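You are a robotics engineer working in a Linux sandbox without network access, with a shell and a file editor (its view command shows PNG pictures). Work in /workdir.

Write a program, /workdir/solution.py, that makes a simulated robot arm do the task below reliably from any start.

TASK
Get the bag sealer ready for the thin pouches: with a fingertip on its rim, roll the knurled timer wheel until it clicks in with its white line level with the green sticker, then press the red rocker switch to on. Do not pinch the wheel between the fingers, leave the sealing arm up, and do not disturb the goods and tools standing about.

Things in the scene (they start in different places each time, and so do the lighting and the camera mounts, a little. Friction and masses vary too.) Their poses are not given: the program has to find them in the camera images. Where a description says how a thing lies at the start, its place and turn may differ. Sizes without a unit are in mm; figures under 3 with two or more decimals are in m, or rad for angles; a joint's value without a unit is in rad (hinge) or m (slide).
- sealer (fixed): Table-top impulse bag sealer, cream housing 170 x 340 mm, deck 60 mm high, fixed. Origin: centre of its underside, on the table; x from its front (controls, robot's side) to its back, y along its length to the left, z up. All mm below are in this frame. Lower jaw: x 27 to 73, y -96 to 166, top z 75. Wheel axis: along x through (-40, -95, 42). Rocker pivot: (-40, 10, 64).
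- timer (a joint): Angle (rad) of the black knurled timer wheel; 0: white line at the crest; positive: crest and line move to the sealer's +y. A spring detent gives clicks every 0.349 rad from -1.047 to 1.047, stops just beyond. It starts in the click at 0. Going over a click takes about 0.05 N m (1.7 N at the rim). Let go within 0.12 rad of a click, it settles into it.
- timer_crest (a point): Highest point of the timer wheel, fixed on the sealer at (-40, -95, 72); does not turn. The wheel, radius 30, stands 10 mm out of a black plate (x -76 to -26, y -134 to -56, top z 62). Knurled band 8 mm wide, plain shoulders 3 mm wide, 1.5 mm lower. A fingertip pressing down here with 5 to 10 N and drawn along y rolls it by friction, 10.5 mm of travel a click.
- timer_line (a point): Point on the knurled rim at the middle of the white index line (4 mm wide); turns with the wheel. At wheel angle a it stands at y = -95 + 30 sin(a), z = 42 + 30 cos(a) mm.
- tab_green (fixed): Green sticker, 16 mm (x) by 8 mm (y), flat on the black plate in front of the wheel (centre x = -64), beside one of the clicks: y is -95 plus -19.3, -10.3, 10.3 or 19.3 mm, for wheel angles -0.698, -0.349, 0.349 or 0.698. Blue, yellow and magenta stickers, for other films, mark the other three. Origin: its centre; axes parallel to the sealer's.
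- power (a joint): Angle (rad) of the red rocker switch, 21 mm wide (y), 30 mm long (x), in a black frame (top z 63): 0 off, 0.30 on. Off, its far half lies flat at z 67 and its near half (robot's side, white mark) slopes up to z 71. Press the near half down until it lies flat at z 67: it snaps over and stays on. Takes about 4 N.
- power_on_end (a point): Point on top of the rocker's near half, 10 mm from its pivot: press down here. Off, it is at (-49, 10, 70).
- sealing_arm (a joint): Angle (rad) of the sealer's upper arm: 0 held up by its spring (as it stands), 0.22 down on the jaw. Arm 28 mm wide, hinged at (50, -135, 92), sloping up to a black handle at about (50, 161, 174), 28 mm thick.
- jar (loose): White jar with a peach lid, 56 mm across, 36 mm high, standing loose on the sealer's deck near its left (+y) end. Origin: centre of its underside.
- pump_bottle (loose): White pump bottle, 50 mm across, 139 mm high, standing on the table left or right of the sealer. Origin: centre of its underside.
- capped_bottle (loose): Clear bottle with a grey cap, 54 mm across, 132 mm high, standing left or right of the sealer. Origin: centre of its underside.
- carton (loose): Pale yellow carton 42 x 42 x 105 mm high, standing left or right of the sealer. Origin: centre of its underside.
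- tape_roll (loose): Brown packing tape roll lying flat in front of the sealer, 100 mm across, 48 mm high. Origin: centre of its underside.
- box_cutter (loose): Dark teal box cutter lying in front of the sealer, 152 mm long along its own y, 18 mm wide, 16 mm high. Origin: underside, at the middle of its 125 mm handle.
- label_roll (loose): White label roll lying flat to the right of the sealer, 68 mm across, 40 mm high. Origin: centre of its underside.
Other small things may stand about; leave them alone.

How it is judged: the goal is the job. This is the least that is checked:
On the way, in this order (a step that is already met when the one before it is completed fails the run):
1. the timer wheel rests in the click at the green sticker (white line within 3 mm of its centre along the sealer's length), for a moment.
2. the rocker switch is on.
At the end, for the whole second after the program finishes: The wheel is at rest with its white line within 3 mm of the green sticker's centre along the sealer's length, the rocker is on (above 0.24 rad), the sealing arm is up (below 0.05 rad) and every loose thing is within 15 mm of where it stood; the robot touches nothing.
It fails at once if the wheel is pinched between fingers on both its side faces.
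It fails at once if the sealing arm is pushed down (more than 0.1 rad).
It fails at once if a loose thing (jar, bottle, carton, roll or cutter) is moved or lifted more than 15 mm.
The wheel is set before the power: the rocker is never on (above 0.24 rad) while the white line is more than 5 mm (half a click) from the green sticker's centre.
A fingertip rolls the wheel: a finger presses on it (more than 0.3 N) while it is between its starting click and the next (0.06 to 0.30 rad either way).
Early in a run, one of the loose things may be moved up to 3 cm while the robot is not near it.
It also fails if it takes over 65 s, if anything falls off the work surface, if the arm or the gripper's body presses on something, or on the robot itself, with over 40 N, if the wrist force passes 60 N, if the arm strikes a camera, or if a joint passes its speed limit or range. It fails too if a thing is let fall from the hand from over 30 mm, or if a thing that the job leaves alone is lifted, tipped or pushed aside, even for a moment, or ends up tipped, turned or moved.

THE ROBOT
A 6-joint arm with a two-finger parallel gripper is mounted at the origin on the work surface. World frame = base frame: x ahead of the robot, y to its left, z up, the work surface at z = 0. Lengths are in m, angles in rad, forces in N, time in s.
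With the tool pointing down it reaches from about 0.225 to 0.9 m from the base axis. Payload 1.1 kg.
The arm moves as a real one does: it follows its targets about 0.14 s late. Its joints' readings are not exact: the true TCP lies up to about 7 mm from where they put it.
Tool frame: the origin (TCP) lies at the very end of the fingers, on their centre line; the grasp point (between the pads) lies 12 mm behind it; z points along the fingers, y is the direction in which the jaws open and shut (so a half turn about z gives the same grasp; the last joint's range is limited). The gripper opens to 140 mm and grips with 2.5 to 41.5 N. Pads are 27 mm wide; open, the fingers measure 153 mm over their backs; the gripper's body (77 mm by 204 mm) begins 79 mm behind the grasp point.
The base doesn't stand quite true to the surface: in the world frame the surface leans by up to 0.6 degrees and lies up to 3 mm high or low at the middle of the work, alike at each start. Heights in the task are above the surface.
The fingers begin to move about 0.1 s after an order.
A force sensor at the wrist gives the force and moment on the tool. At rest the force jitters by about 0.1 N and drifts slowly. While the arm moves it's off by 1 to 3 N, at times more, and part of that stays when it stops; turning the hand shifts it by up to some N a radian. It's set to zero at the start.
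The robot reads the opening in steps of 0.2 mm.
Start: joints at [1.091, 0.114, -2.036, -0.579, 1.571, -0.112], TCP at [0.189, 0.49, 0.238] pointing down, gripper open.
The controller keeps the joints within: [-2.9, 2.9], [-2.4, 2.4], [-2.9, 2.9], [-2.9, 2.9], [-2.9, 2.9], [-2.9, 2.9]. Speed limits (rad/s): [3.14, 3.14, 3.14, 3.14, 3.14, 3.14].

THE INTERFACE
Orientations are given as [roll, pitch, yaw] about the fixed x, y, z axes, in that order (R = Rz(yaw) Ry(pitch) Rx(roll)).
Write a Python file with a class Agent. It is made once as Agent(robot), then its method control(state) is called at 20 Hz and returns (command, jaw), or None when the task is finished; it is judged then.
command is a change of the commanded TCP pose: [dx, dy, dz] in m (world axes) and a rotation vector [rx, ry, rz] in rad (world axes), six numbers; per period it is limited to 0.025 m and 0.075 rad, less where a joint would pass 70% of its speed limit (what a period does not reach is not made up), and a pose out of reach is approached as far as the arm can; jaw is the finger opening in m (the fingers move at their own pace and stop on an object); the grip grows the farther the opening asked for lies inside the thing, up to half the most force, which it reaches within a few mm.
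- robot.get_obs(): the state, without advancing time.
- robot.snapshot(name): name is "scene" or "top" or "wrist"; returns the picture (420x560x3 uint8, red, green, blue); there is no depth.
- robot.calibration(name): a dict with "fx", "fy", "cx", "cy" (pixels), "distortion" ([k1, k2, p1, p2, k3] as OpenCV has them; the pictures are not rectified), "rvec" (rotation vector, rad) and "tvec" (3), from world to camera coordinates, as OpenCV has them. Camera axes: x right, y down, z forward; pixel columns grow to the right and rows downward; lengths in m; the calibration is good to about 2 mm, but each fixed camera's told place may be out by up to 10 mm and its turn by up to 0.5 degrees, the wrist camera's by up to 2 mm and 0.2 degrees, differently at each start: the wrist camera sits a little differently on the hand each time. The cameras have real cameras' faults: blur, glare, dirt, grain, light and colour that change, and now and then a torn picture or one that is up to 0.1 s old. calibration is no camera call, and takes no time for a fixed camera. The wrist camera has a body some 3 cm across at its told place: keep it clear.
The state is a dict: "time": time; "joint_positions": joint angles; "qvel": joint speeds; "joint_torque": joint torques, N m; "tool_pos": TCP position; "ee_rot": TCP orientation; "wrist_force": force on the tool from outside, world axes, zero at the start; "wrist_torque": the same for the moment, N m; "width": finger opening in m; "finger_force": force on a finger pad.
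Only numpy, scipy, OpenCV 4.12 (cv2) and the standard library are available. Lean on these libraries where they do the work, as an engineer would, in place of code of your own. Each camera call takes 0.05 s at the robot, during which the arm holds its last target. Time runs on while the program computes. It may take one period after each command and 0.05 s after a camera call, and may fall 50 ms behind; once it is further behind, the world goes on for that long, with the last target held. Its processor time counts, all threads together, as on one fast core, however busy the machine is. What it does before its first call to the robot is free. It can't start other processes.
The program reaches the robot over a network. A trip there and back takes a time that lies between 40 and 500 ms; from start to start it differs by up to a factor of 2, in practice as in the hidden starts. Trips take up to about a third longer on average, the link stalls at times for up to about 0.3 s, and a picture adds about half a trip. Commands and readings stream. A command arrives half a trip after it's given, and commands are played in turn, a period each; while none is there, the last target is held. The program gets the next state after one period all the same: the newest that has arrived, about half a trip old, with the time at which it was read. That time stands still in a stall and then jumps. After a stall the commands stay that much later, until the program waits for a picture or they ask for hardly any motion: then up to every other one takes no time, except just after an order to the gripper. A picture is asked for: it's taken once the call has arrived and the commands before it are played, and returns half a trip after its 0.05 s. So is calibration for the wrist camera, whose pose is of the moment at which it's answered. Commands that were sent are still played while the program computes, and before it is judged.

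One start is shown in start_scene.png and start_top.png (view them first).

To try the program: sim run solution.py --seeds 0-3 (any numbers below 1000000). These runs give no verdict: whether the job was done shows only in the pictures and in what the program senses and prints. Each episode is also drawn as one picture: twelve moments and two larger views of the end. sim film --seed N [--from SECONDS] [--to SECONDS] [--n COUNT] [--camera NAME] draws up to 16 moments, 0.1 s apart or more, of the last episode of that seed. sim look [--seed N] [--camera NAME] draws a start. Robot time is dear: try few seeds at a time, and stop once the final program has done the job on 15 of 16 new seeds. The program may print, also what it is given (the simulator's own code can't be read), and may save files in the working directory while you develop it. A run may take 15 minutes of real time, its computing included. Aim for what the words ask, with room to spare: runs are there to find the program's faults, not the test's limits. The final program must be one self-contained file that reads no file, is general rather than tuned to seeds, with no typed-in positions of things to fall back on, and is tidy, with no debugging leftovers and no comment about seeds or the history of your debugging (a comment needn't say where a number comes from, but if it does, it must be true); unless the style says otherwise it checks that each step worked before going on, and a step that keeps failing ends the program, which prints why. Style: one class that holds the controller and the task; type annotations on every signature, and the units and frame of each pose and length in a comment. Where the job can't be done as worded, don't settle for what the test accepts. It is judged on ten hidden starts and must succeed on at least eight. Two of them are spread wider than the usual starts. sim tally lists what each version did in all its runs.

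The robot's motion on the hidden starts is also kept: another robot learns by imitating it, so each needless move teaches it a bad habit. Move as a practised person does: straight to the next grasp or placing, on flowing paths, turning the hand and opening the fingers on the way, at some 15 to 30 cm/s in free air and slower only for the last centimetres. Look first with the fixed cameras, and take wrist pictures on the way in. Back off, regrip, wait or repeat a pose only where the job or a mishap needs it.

View /workdir/start_scene.png

View /workdir/start_top.png

```bash
cd /workdir; ls -la; sim --help; sim run --help; sim look --help; sim film --help; nproc; python3 -c "import matplotlib; print(1)"
```

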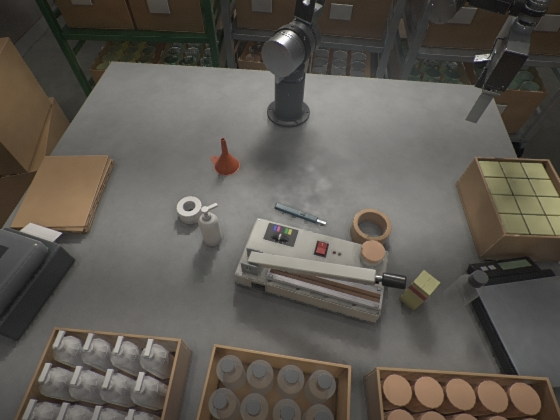

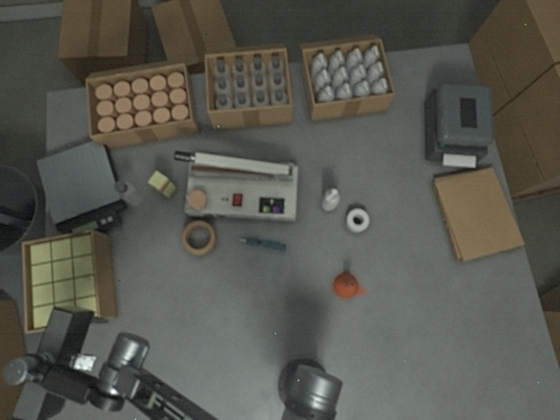

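```text
total 584
drwxr-xr-x  3 agent agent   4096 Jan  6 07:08 .
drwxr-xr-x 23 root  root    4096 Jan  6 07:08 ..
drwxr-xr-x  2 agent agent   4096 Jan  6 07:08 pics
-rw-r--r--  1 agent agent 299379 Jan  1  1970 start_scene.png
-rw-r--r--  1 agent agent 279464 Jan  1  1970 start_top.png
usage: sim [-h] {run,look,film,tally} ...

positional arguments:
  {run,look,film,tally}

options:
  -h, --help            show this help message and exit
usage: sim run [-h] [--seeds SEEDS] [--film] program

positional arguments:
  program

options:
  -h, --help     show this help message and exit
  --seeds SEEDS
  --film
usage: sim look [-h] [--seed SEED] [--camera CAMERA]

options:
  -h, --help       show this help message and exit
  --seed SEED
  --camera CAMERA
usage: sim film [-h] [--seed SEED] [--from START] [--to STOP] [--n N]
                [--camera CAMERA]

options:
  -h, --help       show this help message and exit
  --seed SEED
  --from START
  --to STOP
  --n N
  --camera CAMERA
4
Traceback (most recent call last):
  File "<string>", line 1, in <module>
    import matplotlib; print(1)
    ^^^^^^^^^^^^^^^^^
ModuleNotFoundError: No module named 'matplotlib'
```

```bash
cd /workdir; for s in 1 2 3 4; do sim look --seed $s --camera top; done; sim look --seed 1 --camera wrist; sim look --seed 1; ls pics; sim tally; python3 -c "import cv2,scipy,sys;print(cv2.__version__,scipy.__version__,sys.version)"
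```

```text
picture: /workdir/pics/look_1.png
picture: /workdir/pics/look_2.png
picture: /workdir/pics/look_3.png
picture: /workdir/pics/look_4.png
picture: /workdir/pics/look_5.png
picture: /workdir/pics/look_6.png
look_1.png
look_2.png
look_3.png
look_4.png
look_5.png
look_6.png
no runs yet
4.12.0 1.16.1 3.13.15 (main, Aug  5 2026, 12:25:43) [GCC 15.3.0]
```

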